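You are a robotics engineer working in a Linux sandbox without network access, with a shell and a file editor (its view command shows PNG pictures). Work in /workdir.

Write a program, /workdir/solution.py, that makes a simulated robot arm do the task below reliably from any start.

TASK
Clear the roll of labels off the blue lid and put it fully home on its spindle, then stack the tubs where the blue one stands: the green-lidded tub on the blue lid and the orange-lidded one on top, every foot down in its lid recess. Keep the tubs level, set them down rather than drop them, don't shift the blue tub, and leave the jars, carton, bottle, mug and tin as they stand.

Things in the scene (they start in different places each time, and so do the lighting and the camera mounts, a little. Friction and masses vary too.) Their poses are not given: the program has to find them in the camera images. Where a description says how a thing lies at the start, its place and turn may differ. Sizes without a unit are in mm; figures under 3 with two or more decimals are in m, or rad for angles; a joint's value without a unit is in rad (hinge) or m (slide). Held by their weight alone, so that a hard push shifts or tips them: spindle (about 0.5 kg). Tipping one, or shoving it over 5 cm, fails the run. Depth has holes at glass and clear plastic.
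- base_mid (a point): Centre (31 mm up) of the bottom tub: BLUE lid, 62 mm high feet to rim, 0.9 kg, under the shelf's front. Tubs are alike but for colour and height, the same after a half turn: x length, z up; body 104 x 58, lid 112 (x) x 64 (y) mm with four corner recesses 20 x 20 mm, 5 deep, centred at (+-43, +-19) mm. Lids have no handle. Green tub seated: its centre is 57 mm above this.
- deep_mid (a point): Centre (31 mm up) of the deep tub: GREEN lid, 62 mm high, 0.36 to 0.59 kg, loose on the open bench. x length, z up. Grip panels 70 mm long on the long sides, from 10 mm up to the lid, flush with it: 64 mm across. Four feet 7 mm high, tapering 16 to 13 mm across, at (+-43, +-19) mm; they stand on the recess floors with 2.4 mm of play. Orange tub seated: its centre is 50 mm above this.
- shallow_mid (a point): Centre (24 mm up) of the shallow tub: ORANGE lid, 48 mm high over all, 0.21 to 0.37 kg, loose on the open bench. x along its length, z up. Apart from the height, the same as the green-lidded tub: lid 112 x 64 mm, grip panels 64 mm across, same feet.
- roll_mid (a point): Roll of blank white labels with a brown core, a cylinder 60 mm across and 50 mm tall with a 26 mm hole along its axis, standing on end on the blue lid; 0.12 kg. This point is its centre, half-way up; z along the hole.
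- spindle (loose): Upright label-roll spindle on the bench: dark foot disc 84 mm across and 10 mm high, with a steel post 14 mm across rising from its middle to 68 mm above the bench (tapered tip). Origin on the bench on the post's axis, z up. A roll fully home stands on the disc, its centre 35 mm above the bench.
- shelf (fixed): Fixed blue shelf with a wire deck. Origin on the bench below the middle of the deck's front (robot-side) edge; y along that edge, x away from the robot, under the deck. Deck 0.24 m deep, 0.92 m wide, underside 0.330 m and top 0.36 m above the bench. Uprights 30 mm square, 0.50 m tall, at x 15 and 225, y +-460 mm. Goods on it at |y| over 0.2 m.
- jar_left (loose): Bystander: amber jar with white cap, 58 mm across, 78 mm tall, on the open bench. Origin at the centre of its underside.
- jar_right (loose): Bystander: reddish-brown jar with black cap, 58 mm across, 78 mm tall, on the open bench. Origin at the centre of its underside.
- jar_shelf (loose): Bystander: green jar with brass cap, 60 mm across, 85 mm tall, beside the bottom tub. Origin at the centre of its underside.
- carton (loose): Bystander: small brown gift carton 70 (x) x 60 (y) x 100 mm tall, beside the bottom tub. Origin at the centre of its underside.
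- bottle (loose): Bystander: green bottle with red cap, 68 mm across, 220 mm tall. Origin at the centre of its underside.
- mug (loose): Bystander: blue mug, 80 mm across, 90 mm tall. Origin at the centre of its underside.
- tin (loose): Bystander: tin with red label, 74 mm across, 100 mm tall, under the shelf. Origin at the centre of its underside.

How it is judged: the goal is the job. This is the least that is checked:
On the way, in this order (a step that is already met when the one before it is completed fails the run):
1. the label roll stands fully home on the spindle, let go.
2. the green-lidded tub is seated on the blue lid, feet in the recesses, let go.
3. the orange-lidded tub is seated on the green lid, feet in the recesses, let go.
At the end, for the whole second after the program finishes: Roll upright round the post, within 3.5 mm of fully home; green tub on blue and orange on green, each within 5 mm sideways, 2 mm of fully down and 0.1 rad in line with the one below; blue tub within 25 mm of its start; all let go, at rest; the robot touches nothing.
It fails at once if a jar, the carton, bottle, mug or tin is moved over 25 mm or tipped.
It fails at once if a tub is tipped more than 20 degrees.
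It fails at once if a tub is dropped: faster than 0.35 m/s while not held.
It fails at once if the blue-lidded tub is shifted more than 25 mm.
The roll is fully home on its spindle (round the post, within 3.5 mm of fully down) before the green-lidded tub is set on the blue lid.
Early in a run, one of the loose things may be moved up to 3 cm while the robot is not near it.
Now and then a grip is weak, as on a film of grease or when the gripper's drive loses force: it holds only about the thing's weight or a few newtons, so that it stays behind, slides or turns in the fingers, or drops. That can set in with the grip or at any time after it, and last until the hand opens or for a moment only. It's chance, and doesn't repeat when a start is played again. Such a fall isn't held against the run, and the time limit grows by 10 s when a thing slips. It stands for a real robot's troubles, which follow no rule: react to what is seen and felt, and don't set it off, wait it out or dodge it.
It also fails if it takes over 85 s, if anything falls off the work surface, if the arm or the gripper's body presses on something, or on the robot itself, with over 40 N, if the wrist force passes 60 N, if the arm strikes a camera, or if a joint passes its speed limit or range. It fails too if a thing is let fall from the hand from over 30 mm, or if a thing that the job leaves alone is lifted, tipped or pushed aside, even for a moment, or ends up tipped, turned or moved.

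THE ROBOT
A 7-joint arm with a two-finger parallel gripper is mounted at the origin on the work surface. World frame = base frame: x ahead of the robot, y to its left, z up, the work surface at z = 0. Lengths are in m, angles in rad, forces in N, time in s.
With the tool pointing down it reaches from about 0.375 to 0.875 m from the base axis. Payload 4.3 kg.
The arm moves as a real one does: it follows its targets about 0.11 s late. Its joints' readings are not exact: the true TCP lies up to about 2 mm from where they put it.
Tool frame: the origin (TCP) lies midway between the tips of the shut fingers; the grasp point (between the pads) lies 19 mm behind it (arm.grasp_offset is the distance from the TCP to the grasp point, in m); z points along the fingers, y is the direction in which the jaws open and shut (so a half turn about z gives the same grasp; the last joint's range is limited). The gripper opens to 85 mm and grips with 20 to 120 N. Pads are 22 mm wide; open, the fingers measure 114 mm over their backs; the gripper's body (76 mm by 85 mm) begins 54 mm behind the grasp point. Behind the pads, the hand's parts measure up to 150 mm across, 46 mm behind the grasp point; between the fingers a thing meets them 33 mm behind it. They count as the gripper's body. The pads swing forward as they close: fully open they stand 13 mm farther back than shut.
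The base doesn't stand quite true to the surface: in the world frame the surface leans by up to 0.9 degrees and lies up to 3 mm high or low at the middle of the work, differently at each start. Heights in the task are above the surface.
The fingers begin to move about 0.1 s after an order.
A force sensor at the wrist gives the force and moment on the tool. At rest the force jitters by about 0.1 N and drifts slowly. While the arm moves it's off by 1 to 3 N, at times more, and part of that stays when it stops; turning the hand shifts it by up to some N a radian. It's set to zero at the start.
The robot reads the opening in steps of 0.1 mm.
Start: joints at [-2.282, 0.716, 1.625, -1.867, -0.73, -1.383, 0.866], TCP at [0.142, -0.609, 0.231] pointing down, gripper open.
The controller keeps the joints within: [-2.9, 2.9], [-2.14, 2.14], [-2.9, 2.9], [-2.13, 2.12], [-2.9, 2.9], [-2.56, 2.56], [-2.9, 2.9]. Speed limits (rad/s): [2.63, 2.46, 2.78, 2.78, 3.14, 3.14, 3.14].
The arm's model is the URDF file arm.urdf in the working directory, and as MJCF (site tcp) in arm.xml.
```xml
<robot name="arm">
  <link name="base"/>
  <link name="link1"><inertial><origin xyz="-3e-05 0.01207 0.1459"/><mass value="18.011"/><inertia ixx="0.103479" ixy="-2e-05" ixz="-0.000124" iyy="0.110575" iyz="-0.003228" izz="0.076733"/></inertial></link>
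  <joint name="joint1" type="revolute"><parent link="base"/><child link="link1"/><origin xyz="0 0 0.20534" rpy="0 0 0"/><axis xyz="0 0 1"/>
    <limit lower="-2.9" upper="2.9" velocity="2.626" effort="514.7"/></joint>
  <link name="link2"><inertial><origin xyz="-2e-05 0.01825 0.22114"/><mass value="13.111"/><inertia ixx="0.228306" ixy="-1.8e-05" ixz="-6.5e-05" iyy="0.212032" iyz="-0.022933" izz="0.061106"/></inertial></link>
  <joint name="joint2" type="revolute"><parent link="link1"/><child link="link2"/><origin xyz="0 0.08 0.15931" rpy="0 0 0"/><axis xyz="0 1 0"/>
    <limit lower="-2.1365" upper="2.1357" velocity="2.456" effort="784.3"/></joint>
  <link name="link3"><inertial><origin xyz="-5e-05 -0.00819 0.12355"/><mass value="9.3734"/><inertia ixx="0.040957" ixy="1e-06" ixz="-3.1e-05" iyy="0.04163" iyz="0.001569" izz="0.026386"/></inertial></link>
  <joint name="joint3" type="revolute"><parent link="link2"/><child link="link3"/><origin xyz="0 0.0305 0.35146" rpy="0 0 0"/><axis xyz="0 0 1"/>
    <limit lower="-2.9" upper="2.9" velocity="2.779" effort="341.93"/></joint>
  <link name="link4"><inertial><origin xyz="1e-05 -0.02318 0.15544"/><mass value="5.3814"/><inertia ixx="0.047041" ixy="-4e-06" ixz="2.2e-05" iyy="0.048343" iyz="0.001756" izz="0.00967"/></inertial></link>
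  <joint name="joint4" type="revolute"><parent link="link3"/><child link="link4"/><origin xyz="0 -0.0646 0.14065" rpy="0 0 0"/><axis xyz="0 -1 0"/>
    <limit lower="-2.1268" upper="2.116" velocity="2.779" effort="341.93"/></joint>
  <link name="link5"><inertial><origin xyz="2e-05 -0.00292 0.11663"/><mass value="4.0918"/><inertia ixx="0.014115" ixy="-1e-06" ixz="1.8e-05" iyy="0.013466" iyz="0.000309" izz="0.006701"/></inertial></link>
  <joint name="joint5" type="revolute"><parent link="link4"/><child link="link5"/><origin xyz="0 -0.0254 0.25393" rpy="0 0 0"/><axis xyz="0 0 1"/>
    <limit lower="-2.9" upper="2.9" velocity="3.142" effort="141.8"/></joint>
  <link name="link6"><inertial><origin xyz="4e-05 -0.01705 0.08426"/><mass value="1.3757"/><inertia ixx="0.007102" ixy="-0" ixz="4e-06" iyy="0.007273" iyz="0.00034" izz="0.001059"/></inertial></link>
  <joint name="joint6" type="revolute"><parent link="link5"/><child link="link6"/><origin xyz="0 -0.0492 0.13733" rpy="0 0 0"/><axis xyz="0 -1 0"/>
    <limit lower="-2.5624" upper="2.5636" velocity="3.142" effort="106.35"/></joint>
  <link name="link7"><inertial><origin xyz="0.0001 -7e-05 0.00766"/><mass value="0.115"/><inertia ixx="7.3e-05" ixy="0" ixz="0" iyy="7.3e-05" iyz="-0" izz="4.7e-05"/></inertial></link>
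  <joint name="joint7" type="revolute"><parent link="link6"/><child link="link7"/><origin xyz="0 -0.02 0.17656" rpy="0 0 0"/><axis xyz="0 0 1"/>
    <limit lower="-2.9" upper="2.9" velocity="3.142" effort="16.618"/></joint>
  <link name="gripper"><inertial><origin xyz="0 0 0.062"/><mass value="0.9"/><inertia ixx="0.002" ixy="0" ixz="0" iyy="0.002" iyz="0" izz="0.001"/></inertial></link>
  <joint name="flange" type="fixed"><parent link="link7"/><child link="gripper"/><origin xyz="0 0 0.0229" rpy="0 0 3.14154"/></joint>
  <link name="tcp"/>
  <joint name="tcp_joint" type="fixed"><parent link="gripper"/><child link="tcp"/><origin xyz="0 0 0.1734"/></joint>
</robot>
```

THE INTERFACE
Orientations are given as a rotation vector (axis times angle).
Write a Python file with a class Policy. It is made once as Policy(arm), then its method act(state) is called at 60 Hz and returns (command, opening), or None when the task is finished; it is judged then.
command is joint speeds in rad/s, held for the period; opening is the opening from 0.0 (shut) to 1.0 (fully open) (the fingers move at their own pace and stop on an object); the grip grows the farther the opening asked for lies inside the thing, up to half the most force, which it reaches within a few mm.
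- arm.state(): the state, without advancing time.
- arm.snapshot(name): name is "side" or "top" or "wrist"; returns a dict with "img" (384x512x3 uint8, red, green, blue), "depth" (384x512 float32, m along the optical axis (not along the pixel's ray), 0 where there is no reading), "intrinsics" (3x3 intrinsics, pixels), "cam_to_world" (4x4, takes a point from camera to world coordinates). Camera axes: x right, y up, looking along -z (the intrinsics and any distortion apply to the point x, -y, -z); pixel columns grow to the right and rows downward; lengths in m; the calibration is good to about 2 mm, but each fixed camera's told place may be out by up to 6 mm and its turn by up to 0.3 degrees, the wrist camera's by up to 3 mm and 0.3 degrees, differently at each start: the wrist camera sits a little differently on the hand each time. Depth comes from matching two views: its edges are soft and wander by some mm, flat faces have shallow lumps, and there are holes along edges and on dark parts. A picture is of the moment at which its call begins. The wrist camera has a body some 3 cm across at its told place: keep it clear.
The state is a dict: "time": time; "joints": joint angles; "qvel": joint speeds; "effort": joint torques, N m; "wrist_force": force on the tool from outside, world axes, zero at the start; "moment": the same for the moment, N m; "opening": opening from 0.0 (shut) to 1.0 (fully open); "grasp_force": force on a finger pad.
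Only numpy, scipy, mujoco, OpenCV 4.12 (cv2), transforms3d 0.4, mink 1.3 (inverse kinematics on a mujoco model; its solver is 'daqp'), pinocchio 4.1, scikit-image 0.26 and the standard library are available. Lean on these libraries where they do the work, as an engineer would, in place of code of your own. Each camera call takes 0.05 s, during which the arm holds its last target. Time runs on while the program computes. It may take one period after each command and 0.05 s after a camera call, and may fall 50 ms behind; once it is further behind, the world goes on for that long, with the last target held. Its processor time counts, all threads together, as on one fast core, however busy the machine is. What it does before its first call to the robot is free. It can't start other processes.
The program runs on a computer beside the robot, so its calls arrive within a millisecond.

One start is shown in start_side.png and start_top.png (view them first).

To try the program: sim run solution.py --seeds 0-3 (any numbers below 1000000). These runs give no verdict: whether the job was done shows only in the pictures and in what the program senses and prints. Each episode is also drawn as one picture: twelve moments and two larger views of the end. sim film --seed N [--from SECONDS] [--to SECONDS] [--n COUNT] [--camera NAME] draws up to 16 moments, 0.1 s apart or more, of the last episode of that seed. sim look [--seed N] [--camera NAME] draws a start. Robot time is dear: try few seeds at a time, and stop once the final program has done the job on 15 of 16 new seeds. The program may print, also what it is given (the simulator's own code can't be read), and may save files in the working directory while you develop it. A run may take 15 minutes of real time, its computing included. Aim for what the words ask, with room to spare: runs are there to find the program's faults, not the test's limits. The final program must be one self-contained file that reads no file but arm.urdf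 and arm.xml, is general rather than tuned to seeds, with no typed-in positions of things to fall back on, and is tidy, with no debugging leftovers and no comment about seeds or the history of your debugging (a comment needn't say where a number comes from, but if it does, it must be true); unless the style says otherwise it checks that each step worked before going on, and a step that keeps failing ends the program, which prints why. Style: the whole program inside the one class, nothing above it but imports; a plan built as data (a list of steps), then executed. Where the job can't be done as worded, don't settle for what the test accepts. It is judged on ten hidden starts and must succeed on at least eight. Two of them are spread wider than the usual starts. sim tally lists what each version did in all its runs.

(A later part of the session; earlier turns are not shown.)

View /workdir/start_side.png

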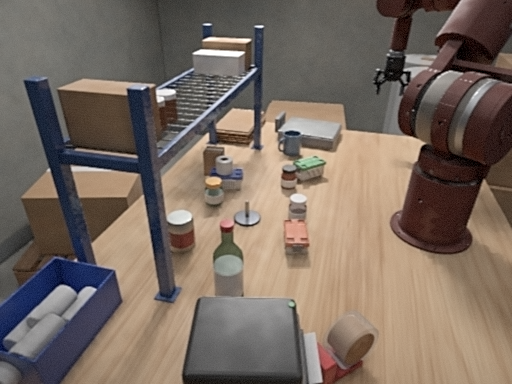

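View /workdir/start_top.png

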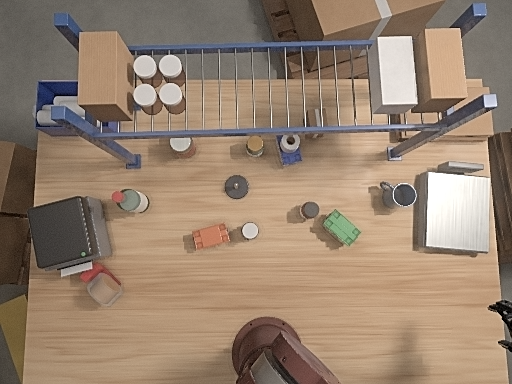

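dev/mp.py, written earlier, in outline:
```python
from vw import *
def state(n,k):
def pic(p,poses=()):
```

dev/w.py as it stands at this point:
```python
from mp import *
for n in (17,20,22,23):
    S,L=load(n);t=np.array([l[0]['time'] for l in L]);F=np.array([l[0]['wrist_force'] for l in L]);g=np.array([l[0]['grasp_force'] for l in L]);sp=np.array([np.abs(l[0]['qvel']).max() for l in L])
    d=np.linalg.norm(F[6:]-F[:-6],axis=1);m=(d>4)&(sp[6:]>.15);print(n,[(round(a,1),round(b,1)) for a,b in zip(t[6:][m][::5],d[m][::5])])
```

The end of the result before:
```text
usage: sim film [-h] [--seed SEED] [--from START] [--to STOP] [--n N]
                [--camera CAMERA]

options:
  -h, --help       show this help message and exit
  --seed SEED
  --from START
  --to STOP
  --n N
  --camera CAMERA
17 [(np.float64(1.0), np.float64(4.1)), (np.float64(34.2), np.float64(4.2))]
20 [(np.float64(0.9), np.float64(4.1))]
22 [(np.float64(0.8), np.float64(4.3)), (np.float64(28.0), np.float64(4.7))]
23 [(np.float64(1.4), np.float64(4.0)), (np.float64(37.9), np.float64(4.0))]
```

```bash
cd /workdir/dev; cat > w.py <<'E'
from mp import *
import matplotlib
E
cat > w.py <<'E'
from mp import *
from scipy.ndimage import uniform_filter1d as U
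ims=[]
for n in (17,20,22,23):
    S,L=load(n);t=np.array([l[0]['time'] for l in L]);Q=np.array([l[0]['joints'] for l in L]);V=np.array([l[0]['qvel'] for l in L]);E=np.array([l[0]['effort'] for l in L])
    A=np.gradient(U(V,5,axis=0),axis=0)*60;R=[]
    for q,v,a,e in zip(Q,V,A,E):
        dd.qpos[:]=q;dd.qvel[:]=v;mujoco.mj_forward(m,dd);R.append(e-dd.qfrc_bias)
    R=np.array(R);out=[]
    for j in range(4):
        X=np.c_[A,V[:,j],np.tanh(V[:,j]*50),np.ones(len(t)),np.sin(Q[:,1])];r=U(R[:,j]-X@np.linalg.lstsq(X,R[:,j],rcond=None)[0],7);k=np.abs(r[200:]).argmax()+200;out.append((round(float(r.std()),1),round(float(r[k]),1),round(t[k],1)))
    print(n,out)
    T=[s[2]['img'] for s in S if s[1]=='top'];ims.append(np.dstack([T[0][...,1],T[-1][...,1],T[-1][...,1]])[60:300,30:490])
cv2.imwrite('pics/a.png',cv2.resize(np.vstack([np.hstack(ims[:2]),np.hstack(ims[2:])]),None,fx=1.7,fy=1.7))
E
python w.py
```

View /workdir/pics/a.png

```text
17 [(10.1, 28.9, np.float64(6.6)), (12.1, -115.9, np.float64(25.2)), (7.6, 17.8, np.float64(32.6)), (9.2, 26.8, np.float64(36.0))]
20 [(11.8, 29.1, np.float64(10.8)), (15.4, -167.4, np.float64(65.4)), (7.1, -18.2, np.float64(18.2)), (11.2, -24.0, np.float64(45.3))]
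22 [(10.7, 28.3, np.float64(21.9)), (15.3, -189.7, np.float64(53.7)), (7.2, 32.2, np.float64(29.3)), (10.1, 24.9, np.float64(22.4))]
23 [(12.3, 34.0, np.float64(51.2)), (13.4, -143.4, np.float64(46.9)), (8.0, -17.0, np.float64(56.3)), (11.2, 27.1, np.float64(55.8))]
```

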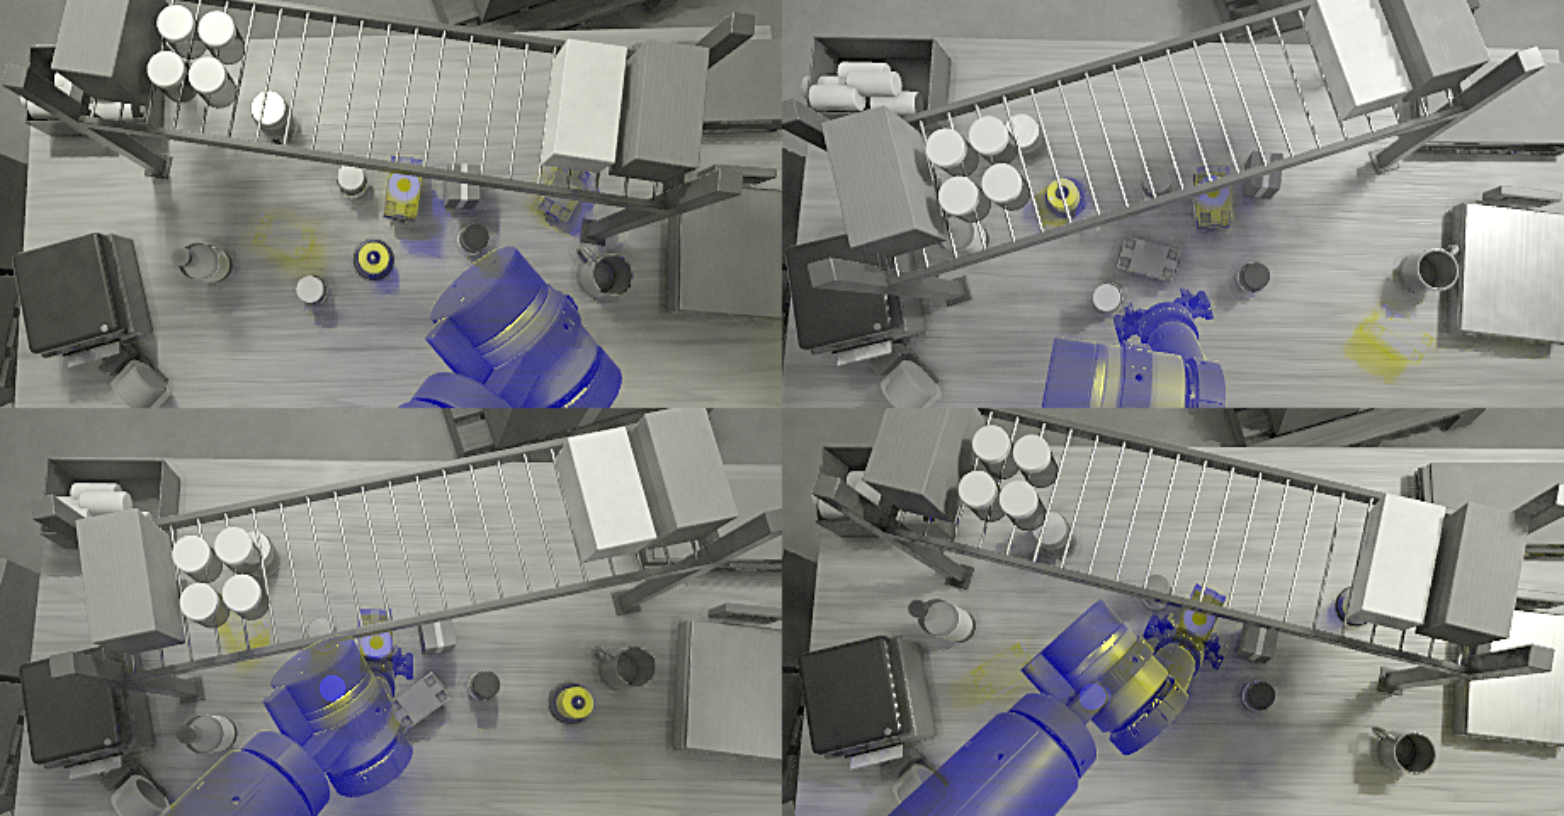

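```bash
cd /workdir/dev; cat > w.py <<'E'
from mp import *
for n,t0 in ((22,53.7),(20,65.4)):
    S,L=load(n)
    for st,q,o in L:
        if abs(st['time']-t0)<.5:
            dd.qpos[:]=st['joints'];dd.qvel[:]=st['qvel'];mujoco.mj_forward(m,dd);print(round(st['time'],2),round(st['qvel'][1],2),round((st['effort']-dd.qfrc_bias)[1]),end=' | ')
    print()
E
python w.py; cd ..; awk 'length>120' solution.py; python -m pyflakes solution.py 2>&1 | head; python - <<'E'
import re
s=open('/workdir/solution.py').read()
for n in re.findall(r'def (\w+)',s)+re.findall(r'^    ([A-Z_]+) =',s,re.M):
    if len(re.findall(r'\b'+n+r'\b',s))<2:print('unused',n)
print(s.count('\n'))
E
sed -n 14,235p solution.py
```

```text
53.22 -0.17 -229 | 53.23 -0.22 -243 | 53.25 -0.28 -242 | 53.27 -0.33 -233 | 53.28 -0.37 -219 | 53.3 -0.41 -199 | 53.32 -0.45 -177 | 53.33 -0.48 -153 | 53.35 -0.5 -129 | 53.37 -0.52 -106 | 53.38 -0.53 -84 | 53.4 -0.54 -64 | 53.42 -0.54 -45 | 53.43 -0.54 -26 | 53.45 -0.53 -5 | 53.47 -0.52 16 | 53.48 -0.5 40 | 53.5 -0.48 66 | 53.52 -0.45 94 | 53.67 0.02 131 | 53.69 0.04 116 | 53.71 0.06 98 | 53.73 0.07 78 | 53.74 0.08 56 | 53.76 0.08 34 | 53.77 0.08 12 | 53.79 0.07 -8 | 53.81 0.06 -27 | 53.83 0.04 -43 | 53.84 0.02 -55 | 53.86 0.0 -63 | 53.88 -0.01 -78 | 53.89 -0.02 -91 | 53.91 -0.04 -101 | 53.92 -0.06 -108 | 53.94 -0.08 -111 | 53.96 -0.1 -111 | 53.98 -0.12 -109 | 53.99 -0.14 -105 | 54.01 -0.15 -99 | 54.02 -0.17 -92 | 54.04 -0.18 -84 | 54.06 -0.19 -76 | 54.08 -0.2 -67 | 54.09 -0.21 -58 | 54.11 -0.22 -49 | 54.12 -0.22 -40 | 54.14 -0.21 -32 | 54.16 -0.21 -24 | 54.17 -0.21 -17 | 54.19 -0.2 -10 | 
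64.91 -0.06 -148 | 64.92 -0.1 -182 | 64.94 -0.14 -212 | 64.96 -0.18 -237 | 64.97 -0.24 -249 | 64.99 -0.29 -248 | 65.01 -0.34 -239 | 65.03 -0.39 -224 | 65.04 -0.43 -205 | 65.06 -0.47 -182 | 65.08 -0.5 -158 | 65.09 -0.53 -133 | 65.11 -0.55 -109 | 65.12 -0.56 -87 | 65.14 -0.57 -67 | 65.16 -0.57 -47 | 65.17 -0.57 -27 | 65.19 -0.56 -5 | 65.21 -0.55 18 | 65.22 -0.53 43 | 65.24 -0.51 71 | 65.26 -0.47 100 | 65.4 -0.02 163 | 65.42 0.02 143 | 65.43 0.04 127 | 65.45 0.06 110 | 65.47 0.08 93 | 65.48 0.09 77 | 65.5 0.11 62 | 65.52 0.11 47 | 65.53 0.11 34 | 65.55 0.11 26 | 65.57 0.11 21 | 65.58 0.11 21 | 65.6 0.11 23 | 65.62 0.11 27 | 65.63 0.11 33 | 65.65 0.11 40 | 65.67 0.12 48 | 65.68 0.13 55 | 65.7 0.13 63 | 65.72 0.14 70 | 65.73 0.15 76 | 65.75 0.16 82 | 65.77 0.17 87 | 65.78 0.19 91 | 65.8 0.2 95 | 65.82 0.22 98 | 65.83 0.24 100 | 65.85 0.25 101 | 65.87 0.27 100 | 65.88 0.28 96 | 
unused __init__
unused act
1316


class Policy:
    """Puts the label roll on its spindle, then stacks the tubs under the shelf.

    The shelf forbids a vertical hand at the stack, so things are carried with the hand
    tilted about its jaw axis and the wrist camera on the low side. A thing that cannot be
    reached that way is first moved and turned with whatever grasp does reach it.

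    Geometry is in the bench frame (z is height above the bench). A thing's pose is a 4x4
    matrix at the middle of its top face (for the spindle, of its disc). A hand pose is
    (x, y, z, yaw, tilt, swivel): the TCP, the heading of the fingers, their lean from
    vertical, and the angle of joint 3, which sets where the elbow is.
    """

    class Fault(Exception):
        """A step did not work."""

    class NoWay(Fault):
        """No clear path was found, and the arm has not moved."""

    RATE = 60
    JOBS = (("roll", "spindle"), ("green", "blue"), ("orange", "green"))
    MAX_FAULTS = 6

    # Things: length, width, height.
    SIZE = {"blue": (.112, .064, .062), "green": (.112, .064, .062), "orange": (.112, .064, .048),
            "roll": (.060, .060, .050), "spindle": (.084, .084, .010)}
    TUBS = ("blue", "green", "orange")
    LOOSE = ("spindle", "roll", "green", "orange")
    LID_THICKNESS = .013
    RECESS_DEPTH = .005
    POST_LENGTH = .058
    # Ranges of log(red / green) and log(green / blue).
    COLOUR = {"blue": (-.7, .1, -1.2, -.14), "green": (-1., -.1, .12, .9), "orange": (.31, .9, .13, .9),
              "roll": (-.1, .13, -.1, .14), "spindle": (-.12, .15, -.12, .15)}
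    CLUTTER_TOP = .235
    BLIND_STRIP = .08     # a thing this near the shelf's front may have hidden neighbours

    # Hand and arm.
    OPEN = .9
    STROKE = .085
    FIRM_GRIP = 30.       # N; a sound grip reads about 60
    SWIVELS = (-1.1, -.6, -.1, -1.6, .4, .9, 1.4)   # elbow left for near work; up or right to clear the shelf
    JOINT_SPEED = np.array([2.63, 2.46, 2.78, 2.78, 3.14, 3.14, 3.14])
    TILTS = np.radians([28, 32, 36, 40, 44])
    ROLL_TILTS = np.radians([28, 32, 36, 40, 44, 22, 10, 50, 55])
    TURNING_TILTS = np.radians([0, 15, -15, 30, -30, 42, -42, 36, 24, 49, 53])
    STANDOFF = .07
    HOVER = .016
    ROOM = .02            # clearance beyond which nothing is gained
    TIGHT = .004          # least clearance accepted
    # Spheres (x, y, z, radius) that cover the hand, in the tool frame, and the arm's links.
    HAND = np.array(
        [(x, s * .046, z, .009) for s in (-1, 1) for x in (-.004, .004) for z in (-.016, -.034)]
        + [(0, s * y, z, r) for s in (-1, 1) for y, z, r in
           ((.047, -.049, .014), (.057, -.065, .014), (.055, -.088, .015), (.055, -.11, .014), (.026, -.08, .022))]
        + [(0, 0, z, .042) for z in (-.115, -.145, -.175)]
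        + [(0, 0, z, .034) for z in (-.21, -.24, -.27, -.3)])
    LINKS = {"link2": np.array([(0, .03, z, .09) for z in (.2, .28, .36)]),
             "link3": np.array([(0, y, .14, .088) for y in (-.04, .025)]
                               + [(.062 * np.cos(a), y, .14 + .062 * np.sin(a), .03)
                                  for y in (-.088, .073) for a in np.arange(8) * np.pi / 4]),
             "link4": np.array([(0, -.025, z, .067) for z in (.12, .17, .22, .27, .31)]),
             "link5": np.array([(0, y, .137, .063) for y in (-.025, .025)]
                               + [(.044 * np.cos(a), y, .137 + .044 * np.sin(a), .021)
                                  for y in (-.065, .065) for a in np.arange(8) * np.pi / 4])}
    CAMERA_RADIUS = .024

    # ------------------------------------------------------------------ plan and executor

    def __init__(self, arm):
        self.arm = arm
        self.model = mujoco.MjModel.from_xml_path("arm.xml")
        self.config = mink.Configuration(self.model)
        self.tcp_task = mink.FrameTask("tcp", "site", position_cost=1., orientation_cost=.3)
        self.swivel_task = mink.PostureTask(self.model, cost=np.eye(7)[2])
        self.random = np.random.default_rng(0)

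        self.state = None
        self.joints = None            # joint target: the integral of the commands
        self.pose = None              # hand pose that the joint target stands for
        self.opening = 1.
        self.bench = np.eye(4)        # bench frame -> base frame
        self.top_fix = np.eye(4)      # the top camera's told world -> bench frame
        self.overview = None          # the top view taken before the arm moved
        self.shelf = None
        self.goods_front = 0.         # how far back the goods on the shelf begin
        self.camera = None            # wrist camera -> tool frame
        self.field = None             # tangent of the wrist camera's usable half view, up and down
        self.hand = None
        self.jaw_offset = 0.          # where the wrist camera sees the middle between the jaws
        self.things = {}
        self.placed = set()
        self.dead_ends = []           # hand poses to or from which no way was found
        self.clutter = np.empty((0, 3))
        self.obstacles = None
        self.held = None              # what is in the hand, how it lies there and where it came from

        self.plan = self.build_plan()
        self.commands = self.execute()

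    def build_plan(self):
        """The steps, each with its arguments and the index to resume at if it fails."""
        plan = [(self.survey, (), 0), (self.unfold, (), 1), (self.register, (), 2)]
        for job in self.JOBS:
            first = len(plan)
            plan += [(step, job, first) for step in
                     (self.find, self.make_reachable, self.pick, self.carry, self.seat, self.check)]
        return plan + [(self.review, (), len(plan))]

    def execute(self):
        index, faults = 0, {}
        while index < len(self.plan):
            step, args, resume = self.plan[index]
            label = " ".join((step.__name__,) + args[:1])
            try:
                if not self.placed.intersection(args[:1]):
                    yield from step(*args)
                index += 1
            except self.Fault as fault:
                self.say(f"{label}: {fault}")
                faults[resume] = faults.get(resume, 0) + 1
                yield from self.recover()
                if self.held:
                    self.say(f"giving up: the {self.held.name} cannot be put down safely")
                    return
                if faults[resume] >= self.MAX_FAULTS:
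                    self.say(f"giving up: '{label}' keeps failing ({fault})")
                    return
                index = resume
        self.say("done")

    def act(self, state):
        self.state = state
        if self.joints is None:
            self.joints = np.array(state["joints"])
        command = next(self.commands, None)
        return None if command is None else (command, self.opening)

    def say(self, text):
        print(f"{self.state['time']:5.1f} s  {text}")

    # ------------------------------------------------------------------ steps

    def survey(self):
        """Find the bench, the shelf and the things while the arm is out of the way."""
        yield from self.wait(.02)
        self.top_fix = self.levelling(self.view("top")) @ self.top_fix
        self.bench = np.linalg.inv(self.top_fix)
        shot = self.arm.snapshot("wrist")
        self.camera = np.linalg.inv(self.bench @ self.tool_now()) @ shot["cam_to_world"]
        self.field = .9 * shot["intrinsics"][1, 2] / shot["intrinsics"][1, 1]
        self.hand = np.vstack([self.HAND, [*self.camera[:3, 3], self.CAMERA_RADIUS]])
        top = self.overview = self.view("top")
        self.locate_shelf(top)
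        self.spot(top, "blue")
        if "blue" not in self.things:
            raise self.Fault("the blue tub is not in sight")
        for name in self.LOOSE:
            self.spot(top, name)
        self.absorb(top)
        self.add_hidden_cap(self.view("side"))

    def unfold(self):
        """Swing into the working posture, above the bench and in front of the stack."""
        self.map_obstacles()
        s = np.linspace(0, 1, 21)[:, None]
        for goal in self.lookouts(self.on_shelf(self.things["blue"][:3, 3])[1]):
            end = self.solve(goal)
            for rise in (.45, .55, .65, .35, .8):
                path = self.joints + s * (end - self.joints) - 4 * s * (1 - s) * rise * np.eye(7)[1]
                if all(self.body_clearance(joints) > .9 * self.ROOM for joints in path):
                    yield from self.follow(path, speed=.7)
                    self.pose = goal
                    return
        raise self.Fault("no clear way into the working posture")

    def register(self):
        """Level the bench by the wrist camera and slide the top camera's map onto what it sees."""
        yield from self.wait(.15)
        self.bench = self.bench @ np.linalg.inv(self.levelling(self.view("wrist")))
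        self.pose = self.hand_pose(self.tool_at(self.joints), self.pose)
        cell, slack, maps, wrist = .002, 10, [], self.view("wrist")
        for view in (self.overview, wrist):
            points = view.points[view.smooth & ~view.hand]
            points = points[(points[:, 2] > .04) & (points[:, 2] < .125)]
            seen = np.histogram2d(*points[:, :2].T, bins=(250, 350), range=((.3, .8), (-.35, .35)))[0] > 0
            maps.append(ndimage.gaussian_filter(ndimage.binary_closing(seen, iterations=2).astype(np.float32), 4))
        match = cv2.matchTemplate(maps[1], maps[0][slack:-slack, slack:-slack], cv2.TM_CCORR)
        shift = self.upright([*(np.array(np.unravel_index(match.argmax(), match.shape)) - slack) * cell, 0], 0)
        self.top_fix, self.shelf = shift @ self.top_fix, shift @ self.shelf
        self.clutter = self.apply(shift, self.clutter)
        self.things = {name: shift @ pose for name, pose in self.things.items()}
        self.refine(wrist, "blue", "z", required=False)

    def find(self, name, base):
        """Refresh the picture of the bench, looking under the shelf and searching where needed.

        The top camera cannot see what stands round a thing near the shelf, or under its goods."""
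        self.look_around()
        for thing in (name, base):
            if thing in self.things and thing in self.LOOSE and thing not in self.placed:
                depth, side = self.on_shelf(self.things[thing][:3, 3])[:2]
                if depth > -self.BLIND_STRIP and abs(side - self.on_shelf(self.pose[:3])[1]) > .12:
                    yield from self.look_from(side)
        near_end = np.copysign(.28, self.shelf[1, 0])
        for side in (self.on_shelf(self.pose[:3])[1], near_end, 0, -near_end):
            if name in self.things and base in self.things:
                return
            yield from self.look_from(side)
        if name not in self.things or base not in self.things:
            raise self.Fault(f"cannot find the {base if name in self.things else name}")

    def make_reachable(self, name, base):
        """Move a thing to an open spot if no grasp suits both where it is and where it must go."""
        tilts = self.tilts_for(name, base)
        direct = self.best_grasp(name, tilts)
        if direct and direct.room >= .6 * self.ROOM:
            return
        other = self.best_grasp(name, dict.fromkeys(self.TURNING_TILTS, .8 * self.ROOM), (0, .018, -.018), self.SWIVELS)
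        if direct and not (other and other.room > direct.room + self.TIGHT):
```

```bash
cd /workdir; md5sum solution.py; sim run solution.py --seeds 300-303; sim run solution.py --seeds 304-307
```

```text
86cf9a8deba791c2aaa9e93ab61f5ba2  solution.py
seed 300: ran (36.16 s, 0.81 s of it while the program computed)
  peaks (forces smoothed over 0.04 s; joint_speed as a share of its limit): {'wrist_N': 6.01, 'joint_speed': 0.71}
  printed:
     14.7 s  roll on spindle: 0.3 mm aside, -0.1 mm up, turned 0.000 rad, leaning 0.007 rad
     25.0 s  green on blue: 0.8 mm aside, -0.4 mm up, turned 0.000 rad, leaning 0.010 rad
     34.5 s  orange on green: 0.7 mm aside, -0.1 mm up, turned 0.003 rad, leaning 0.009 rad
     34.9 s  green on blue: 0.8 mm aside, -0.4 mm up, turned 0.000 rad, leaning 0.010 rad
     34.9 s  done
seed 301: ran (38.38 s, 1.32 s of it while the program computed)
  peaks (forces smoothed over 0.04 s; joint_speed as a share of its limit): {'wrist_N': 14.36, 'joint_speed': 0.7}
  printed:
     14.8 s  roll on spindle: 0.3 mm aside, 0.0 mm up, turned 0.000 rad, leaning 0.007 rad
     25.4 s  green on blue: 0.4 mm aside, -0.2 mm up, turned 0.003 rad, leaning 0.010 rad
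     36.7 s  orange on green: 0.4 mm aside, 0.5 mm up, turned 0.004 rad, leaning 0.010 rad
     37.1 s  green on blue: 0.7 mm aside, -0.1 mm up, turned 0.003 rad, leaning 0.010 rad
     37.1 s  done
seed 302: ran (55.7 s, 2.75 s of it while the program computed)
  peaks (forces smoothed over 0.04 s; joint_speed as a share of its limit): {'wrist_N': 22.23, 'joint_speed': 0.71}
  printed:
     14.8 s  roll on spindle: 0.4 mm aside, -0.1 mm up, turned 0.000 rad, leaning 0.001 rad
     16.2 s  moving the green to an open spot first
     36.0 s  green on blue: 0.4 mm aside, -0.3 mm up, turned 0.004 rad, leaning 0.009 rad
     36.0 s  moving the orange to an open spot first
     54.0 s  orange on green: 0.2 mm aside, -0.2 mm up, turned 0.005 rad, leaning 0.002 rad
     54.4 s  green on blue: 0.5 mm aside, -0.2 mm up, turned 0.004 rad, leaning 0.009 rad
     54.4 s  done
seed 303: ran (53.54 s, 1.91 s of it while the program computed)
  peaks (forces smoothed over 0.04 s; joint_speed as a share of its limit): {'wrist_N': 18.82, 'joint_speed': 0.7}
  printed:
     15.4 s  roll on spindle: 0.3 mm aside, -0.1 mm up, turned 0.000 rad, leaning 0.003 rad
     16.7 s  moving the green to an open spot first
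     34.0 s  green on blue: 0.5 mm aside, -0.4 mm up, turned 0.001 rad, leaning 0.005 rad
     34.0 s  moving the orange to an open spot first
     51.9 s  orange on green: 0.3 mm aside, -0.2 mm up, turned 0.002 rad, leaning 0.005 rad
     52.2 s  green on blue: 0.7 mm aside, -0.4 mm up, turned 0.001 rad, leaning 0.005 rad
     52.2 s  done
seed 300 drawn, picture: /workdir/pics/film_70_300.png
seed 301 drawn, picture: /workdir/pics/film_70_301.png
seed 302 drawn, picture: /workdir/pics/film_70_302.png
seed 303 drawn, picture: /workdir/pics/film_70_303.png
4 run
seed 304: ran (45.02 s, 1.67 s of it while the program computed)
  peaks (forces smoothed over 0.04 s; joint_speed as a share of its limit): {'wrist_N': 15.2, 'joint_speed': 0.7}
  printed:
     14.8 s  roll on spindle: 0.4 mm aside, -0.1 mm up, turned 0.000 rad, leaning 0.003 rad
     14.8 s  moving the green to an open spot first
     32.6 s  green on blue: 0.7 mm aside, -0.2 mm up, turned 0.001 rad, leaning 0.008 rad
     43.4 s  orange on green: 0.7 mm aside, 0.2 mm up, turned 0.008 rad, leaning 0.007 rad
     43.7 s  green on blue: 1.0 mm aside, -0.3 mm up, turned 0.001 rad, leaning 0.008 rad
     43.7 s  done
seed 305: ran (56.19 s, 3.46 s of it while the program computed)
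  peaks (forces smoothed over 0.04 s; joint_speed as a share of its limit): {'wrist_N': 17.33, 'joint_speed': 0.7}
  printed:
     14.9 s  roll on spindle: 0.6 mm aside, -0.1 mm up, turned 0.000 rad, leaning 0.005 rad
     16.3 s  moving the green to an open spot first
     44.3 s  green on blue: 0.6 mm aside, 0.1 mm up, turned 0.002 rad, leaning 0.006 rad
     54.5 s  orange on green: 0.2 mm aside, 0.3 mm up, turned 0.004 rad, leaning 0.001 rad
     54.9 s  green on blue: 0.8 mm aside, -0.2 mm up, turned 0.002 rad, leaning 0.006 rad
     54.9 s  done
seed 306: ran (56.03 s, 1.99 s of it while the program computed)
  peaks (forces smoothed over 0.04 s; joint_speed as a share of its limit): {'wrist_N': 17.71, 'joint_speed': 0.7}
  printed:
     14.5 s  roll on spindle: 0.1 mm aside, -0.1 mm up, turned 0.000 rad, leaning 0.002 rad
     15.8 s  moving the green to an open spot first
     35.6 s  green on blue: 0.3 mm aside, -0.2 mm up, turned 0.002 rad, leaning 0.005 rad
     35.6 s  moving the orange to an open spot first
     54.4 s  orange on green: 0.5 mm aside, 0.1 mm up, turned 0.012 rad, leaning 0.002 rad
     54.7 s  green on blue: 0.7 mm aside, 0.1 mm up, turned 0.002 rad, leaning 0.005 rad
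     54.7 s  done
seed 307: ran (46.07 s, 1.83 s of it while the program computed)
  peaks (forces smoothed over 0.04 s; joint_speed as a share of its limit): {'wrist_N': 12.87, 'joint_speed': 0.7}
  printed:
     14.3 s  roll on spindle: 1.1 mm aside, -0.1 mm up, turned 0.000 rad, leaning 0.011 rad
     24.8 s  green on blue: 0.1 mm aside, -0.5 mm up, turned 0.010 rad, leaning 0.012 rad
     24.8 s  moving the orange to an open spot first
     44.4 s  orange on green: 0.6 mm aside, 0.1 mm up, turned 0.004 rad, leaning 0.004 rad
     44.8 s  green on blue: 0.2 mm aside, -0.6 mm up, turned 0.010 rad, leaning 0.012 rad
     44.8 s  done
seed 304 drawn, picture: /workdir/pics/film_74_304.png
seed 305 drawn, picture: /workdir/pics/film_74_305.png
seed 306 drawn, picture: /workdir/pics/film_74_306.png
seed 307 drawn, picture: /workdir/pics/film_74_307.png
4 run
```

```bash
cd /workdir; sim run solution.py --seeds 308-311
```

```bash
cd /workdir; cat > dev/ends.py <<'E'
import cv2,glob,sys,numpy as np,subprocess
R=[]
for s in range(int(sys.argv[1]),int(sys.argv[2])+1):
    f=cv2.imread(sorted(glob.glob(f'/workdir/pics/film_*_{s}.png'))[-1])
    a=cv2.imread(subprocess.run(f'sim look --seed {s} --camera top',shell=True,capture_output=True,text=True).stdout.split()[-1])
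    b=cv2.resize(f[675:1125,600:],(512,384),interpolation=cv2.INTER_AREA);w=cv2.resize(f[675:1125,:600],(400,300),interpolation=cv2.INTER_AREA)
    o=np.dstack([a[...,1],b[...,1],b[...,1]])[20:320];cv2.putText(w,str(s),(5,290),0,.8,(0,255,255),2);R.append(np.hstack([w,o]))
cv2.imwrite('/workdir/pics/ends.png',np.vstack([np.hstack(R[i:i+2]) for i in range(0,len(R),2)]))
E
python dev/ends.py 300 307
```

View /workdir/pics/ends.png

```text
seed 308: ran (61.33 s, 2.33 s of it while the program computed)
  peaks (forces smoothed over 0.04 s; joint_speed as a share of its limit): {'wrist_N': 17.21, 'joint_speed': 0.7}
  printed:
      6.7 s  pick roll: the grip is weak
     20.5 s  roll on spindle: 0.3 mm aside, -0.1 mm up, turned 0.000 rad, leaning 0.003 rad
     20.5 s  moving the green to an open spot first
     41.6 s  green on blue: 0.4 mm aside, -0.5 mm up, turned 0.000 rad, leaning 0.011 rad
     41.6 s  moving the orange to an open spot first
     59.7 s  orange on green: 0.3 mm aside, -0.2 mm up, turned 0.009 rad, leaning 0.001 rad
     60.0 s  green on blue: 0.4 mm aside, -0.6 mm up, turned 0.000 rad, leaning 0.011 rad
     60.0 s  done
seed 309: ran (50.63 s, 1.33 s of it while the program computed)
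  peaks (forces smoothed over 0.04 s; joint_speed as a share of its limit): {'wrist_N': 13.91, 'joint_speed': 0.7}
  printed:
     14.9 s  roll on spindle: 0.4 mm aside, 0.2 mm up, turned 0.000 rad, leaning 0.010 rad
     25.6 s  green on blue: 0.7 mm aside, 0.0 mm up, turned 0.004 rad, leaning 0.010 rad
     25.6 s  moving the orange to an open spot first
     49.0 s  orange on green: 0.5 mm aside, 0.8 mm up, turned 0.008 rad, leaning 0.011 rad
     49.3 s  green on blue: 1.0 mm aside, -0.5 mm up, turned 0.004 rad, leaning 0.010 rad
     49.3 s  done
seed 310: ran (45.57 s, 1.17 s of it while the program computed)
  peaks (forces smoothed over 0.04 s; joint_speed as a share of its limit): {'wrist_N': 15.39, 'joint_speed': 0.7}
  printed:
     15.3 s  roll on spindle: 0.2 mm aside, -0.4 mm up, turned 0.000 rad, leaning 0.005 rad
     27.2 s  green on blue: 0.3 mm aside, -0.5 mm up, turned 0.003 rad, leaning 0.011 rad
     27.2 s  moving the orange to an open spot first
     43.9 s  orange on green: 0.4 mm aside, 0.4 mm up, turned 0.006 rad, leaning 0.017 rad
     44.3 s  green on blue: 0.3 mm aside, -0.6 mm up, turned 0.003 rad, leaning 0.011 rad
     44.3 s  done
seed 311: ran (39.08 s, 1.65 s of it while the program computed)
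  peaks (forces smoothed over 0.04 s; joint_speed as a share of its limit): {'wrist_N': 10.47, 'joint_speed': 0.7}
  printed:
     15.8 s  roll on spindle: 0.3 mm aside, -0.0 mm up, turned 0.000 rad, leaning 0.007 rad
     26.5 s  green on blue: 0.6 mm aside, -0.2 mm up, turned 0.002 rad, leaning 0.006 rad
     37.4 s  orange on green: 0.9 mm aside, 0.4 mm up, turned 0.008 rad, leaning 0.010 rad
     37.8 s  green on blue: 0.5 mm aside, -0.1 mm up, turned 0.002 rad, leaning 0.006 rad
     37.8 s  done
seed 308 drawn, picture: /workdir/pics/film_78_308.png
seed 309 drawn, picture: /workdir/pics/film_78_309.png
seed 310 drawn, picture: /workdir/pics/film_78_310.png
seed 311 drawn, picture: /workdir/pics/film_78_311.png
4 run
```

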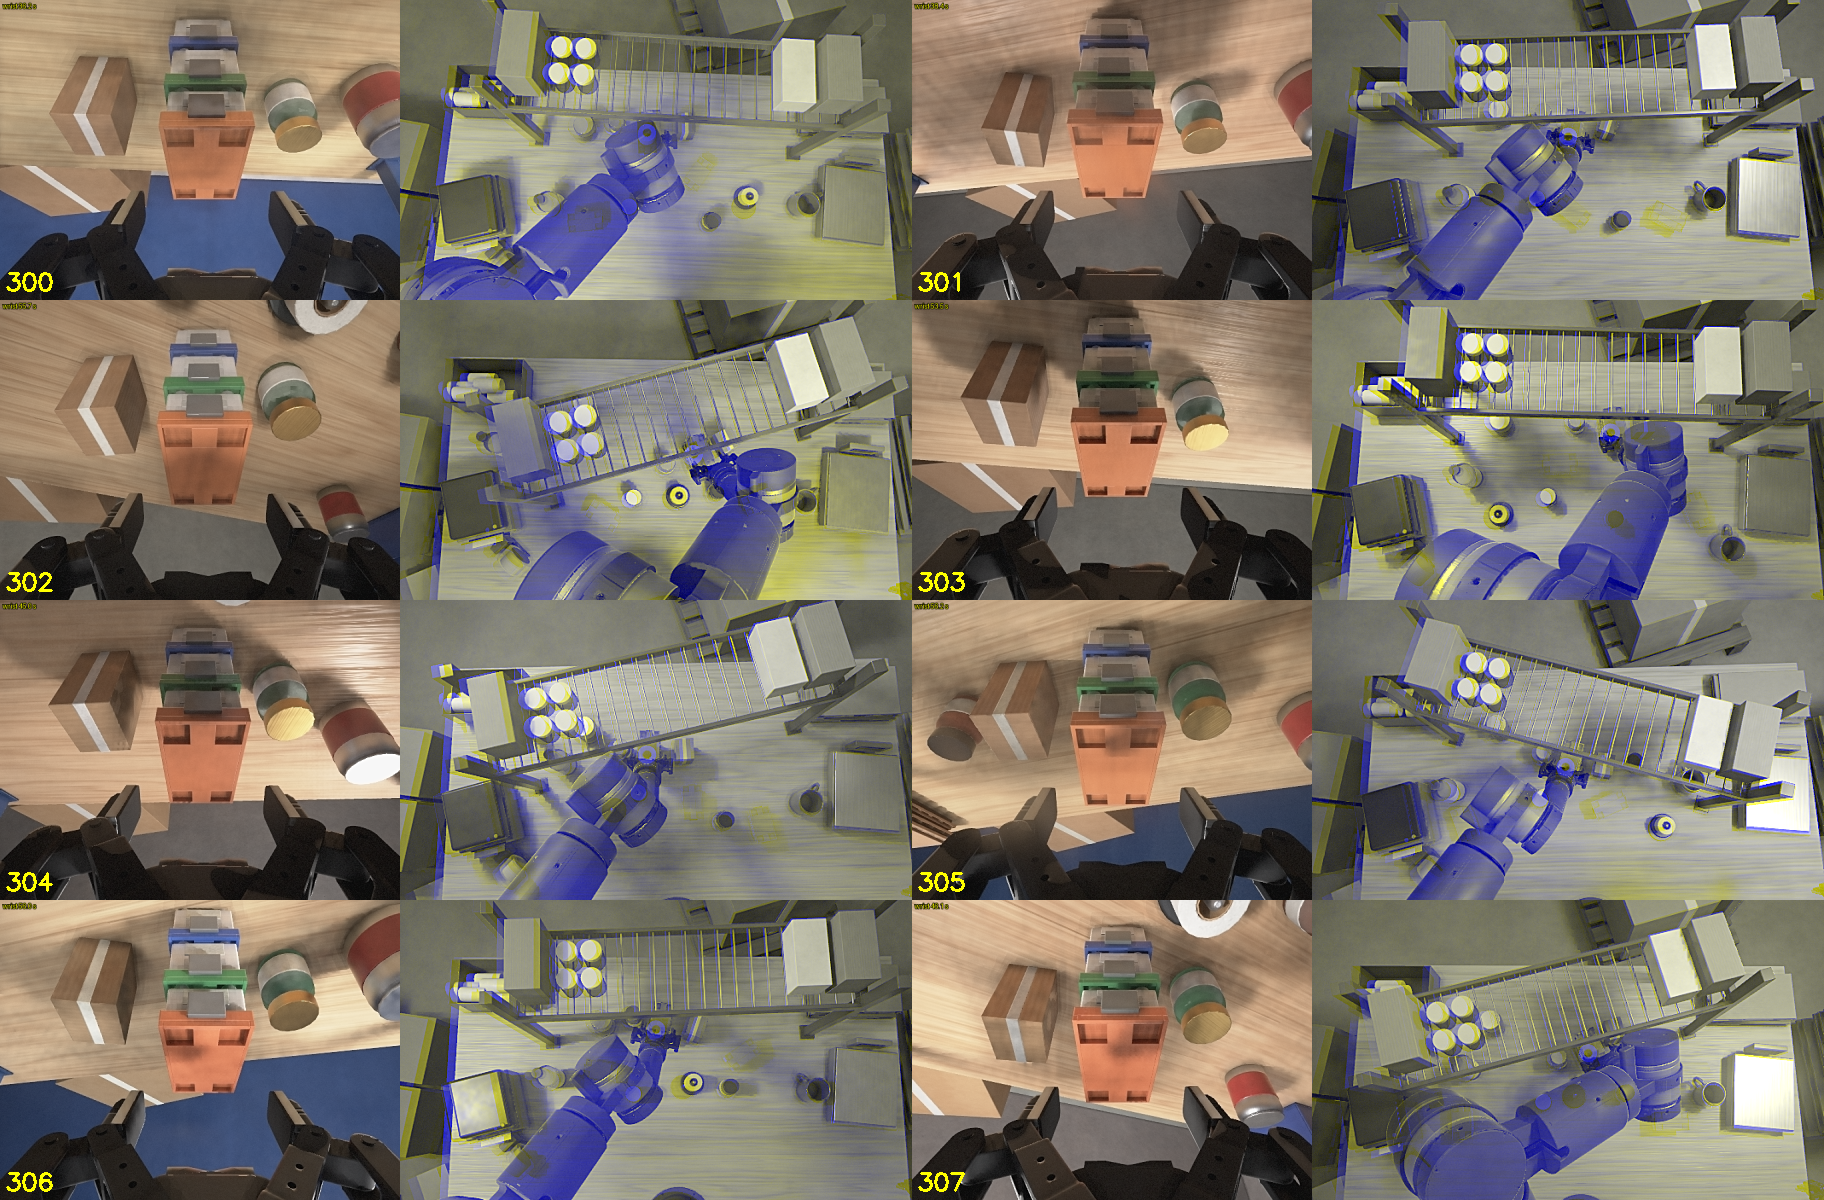

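```bash
cd /workdir; sim run solution.py --seeds 312-315; python dev/ends.py 308 315; md5sum solution.py; sim tally | tail -60
```

View /workdir/pics/ends.png

```text
seed 312: ran (44.87 s, 1.4 s of it while the program computed)
  peaks (forces smoothed over 0.04 s; joint_speed as a share of its limit): {'wrist_N': 12.91, 'joint_speed': 0.7}
  printed:
     14.3 s  roll on spindle: 0.1 mm aside, -0.3 mm up, turned 0.000 rad, leaning 0.003 rad
     25.4 s  green on blue: 0.2 mm aside, -0.3 mm up, turned 0.000 rad, leaning 0.008 rad
     25.4 s  moving the orange to an open spot first
     43.2 s  orange on green: 0.2 mm aside, 0.0 mm up, turned 0.006 rad, leaning 0.002 rad
     43.6 s  green on blue: 0.4 mm aside, -0.4 mm up, turned 0.000 rad, leaning 0.008 rad
     43.6 s  done
seed 313: ran (43.93 s, 1.26 s of it while the program computed)
  peaks (forces smoothed over 0.04 s; joint_speed as a share of its limit): {'wrist_N': 19.88, 'joint_speed': 0.71}
  printed:
     14.2 s  roll on spindle: 0.6 mm aside, -0.3 mm up, turned 0.000 rad, leaning 0.006 rad
     24.3 s  green on blue: 0.3 mm aside, -0.5 mm up, turned 0.001 rad, leaning 0.011 rad
     24.3 s  moving the orange to an open spot first
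     42.3 s  orange on green: 0.7 mm aside, 0.2 mm up, turned 0.007 rad, leaning 0.003 rad
     42.6 s  green on blue: 0.4 mm aside, -1.2 mm up, turned 0.001 rad, leaning 0.011 rad
     42.6 s  done
seed 314: ran (43.69 s, 1.46 s of it while the program computed)
  peaks (forces smoothed over 0.04 s; joint_speed as a share of its limit): {'wrist_N': 17.86, 'joint_speed': 0.71}
  printed:
     14.9 s  roll on spindle: 0.4 mm aside, -0.1 mm up, turned 0.000 rad, leaning 0.007 rad
     14.9 s  moving the green to an open spot first
     31.9 s  green on blue: 0.4 mm aside, -0.2 mm up, turned 0.013 rad, leaning 0.007 rad
     42.0 s  orange on green: 0.2 mm aside, -0.0 mm up, turned 0.008 rad, leaning 0.001 rad
     42.4 s  green on blue: 0.4 mm aside, -0.3 mm up, turned 0.013 rad, leaning 0.007 rad
     42.4 s  done
seed 315: ran (60.58 s, 2.08 s of it while the program computed)
  peaks (forces smoothed over 0.04 s; joint_speed as a share of its limit): {'wrist_N': 17.82, 'joint_speed': 0.71}
  printed:
      2.7 s  moving the roll to an open spot first
     22.0 s  roll on spindle: 0.5 mm aside, -0.3 mm up, turned 0.000 rad, leaning 0.004 rad
     22.0 s  moving the green to an open spot first
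     39.7 s  green on blue: 0.7 mm aside, -0.1 mm up, turned 0.009 rad, leaning 0.006 rad
     39.7 s  moving the orange to an open spot first
     58.9 s  orange on green: 1.0 mm aside, 0.1 mm up, turned 0.007 rad, leaning 0.004 rad
     59.3 s  green on blue: 0.5 mm aside, -0.2 mm up, turned 0.009 rad, leaning 0.006 rad
     59.3 s  done
seed 312 drawn, picture: /workdir/pics/film_82_312.png
seed 313 drawn, picture: /workdir/pics/film_82_313.png
seed 314 drawn, picture: /workdir/pics/film_82_314.png
seed 315 drawn, picture: /workdir/pics/film_82_315.png
4 run
86cf9a8deba791c2aaa9e93ab61f5ba2  solution.py
versions 1-5: 36 runs
version 6, dev/run.py: 3 runs, on seeds 1,3,10; peak wrist force 32 N, highest fall 0 mm, largest shift of a thing to be left alone 0 mm
version 7, dev/run.py: 4 runs, on seeds 3-4,7,10; peak wrist force 56 N, highest fall 0 mm, largest shift of a thing to be left alone 0 mm
version 8, dev/run.py: 4 runs, on seeds 4-5,7,10; peak wrist force 23 N, highest fall 0 mm, largest shift of a thing to be left alone 0 mm
version 9, dev/run.py: 2 runs, on seeds 2,6; peak wrist force 15 N, highest fall 99 mm, largest shift of a thing to be left alone 9 mm
version 10, dev/run.py: 1 runs, on seeds 8; peak wrist force 22 N, highest fall 1 mm, largest shift of a thing to be left alone 0 mm
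version 11, dev/run.py: 1 runs, on seeds 9; peak wrist force 16 N, highest fall 10 mm, largest shift of a thing to be left alone 0 mm
version 12, solution.py: 8 runs, on seeds 100-107; peak wrist force 23 N, highest fall 0 mm, largest shift of a thing to be left alone 0 mm
version 13, dev/run.py: 2 runs, on seeds 105,226; peak wrist force 18 N, highest fall 0 mm, largest shift of a thing to be left alone 0 mm
version 14, dev/run.py: 1 runs, on seeds 226; peak wrist force 16 N, highest fall 0 mm, largest shift of a thing to be left alone 0 mm
version 15, dev/run.py: 2 runs, on seeds 213,226; peak wrist force 19 N, highest fall 0 mm, largest shift of a thing to be left alone 0 mm
version 16, dev/run.py: 2 runs, on seeds 213,251; peak wrist force 18 N, highest fall 0 mm, largest shift of a thing to be left alone 0 mm
version 17, solution.py as it stands: 16 runs, on seeds 300-315; peak wrist force 22 N, highest fall 0 mm, largest shift of a thing to be left alone 0 mm
```

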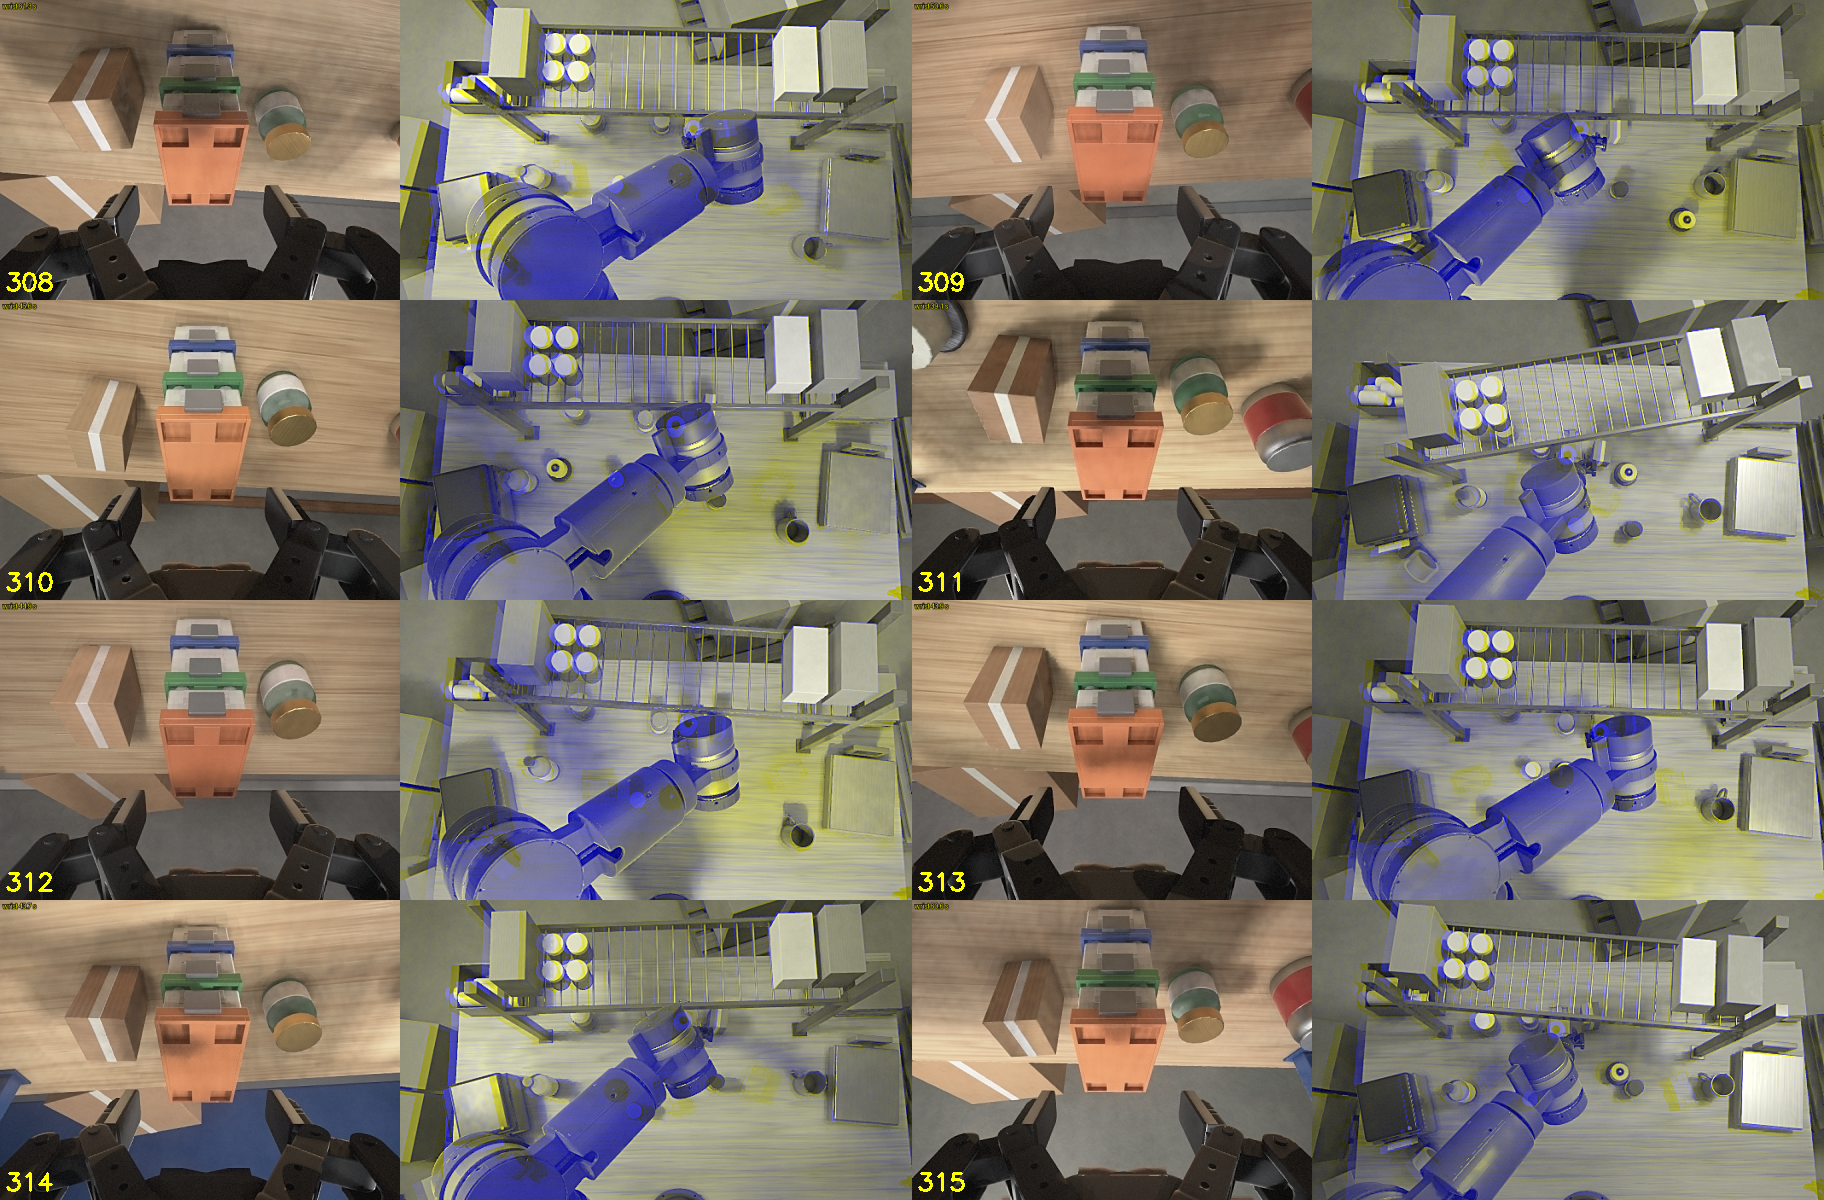

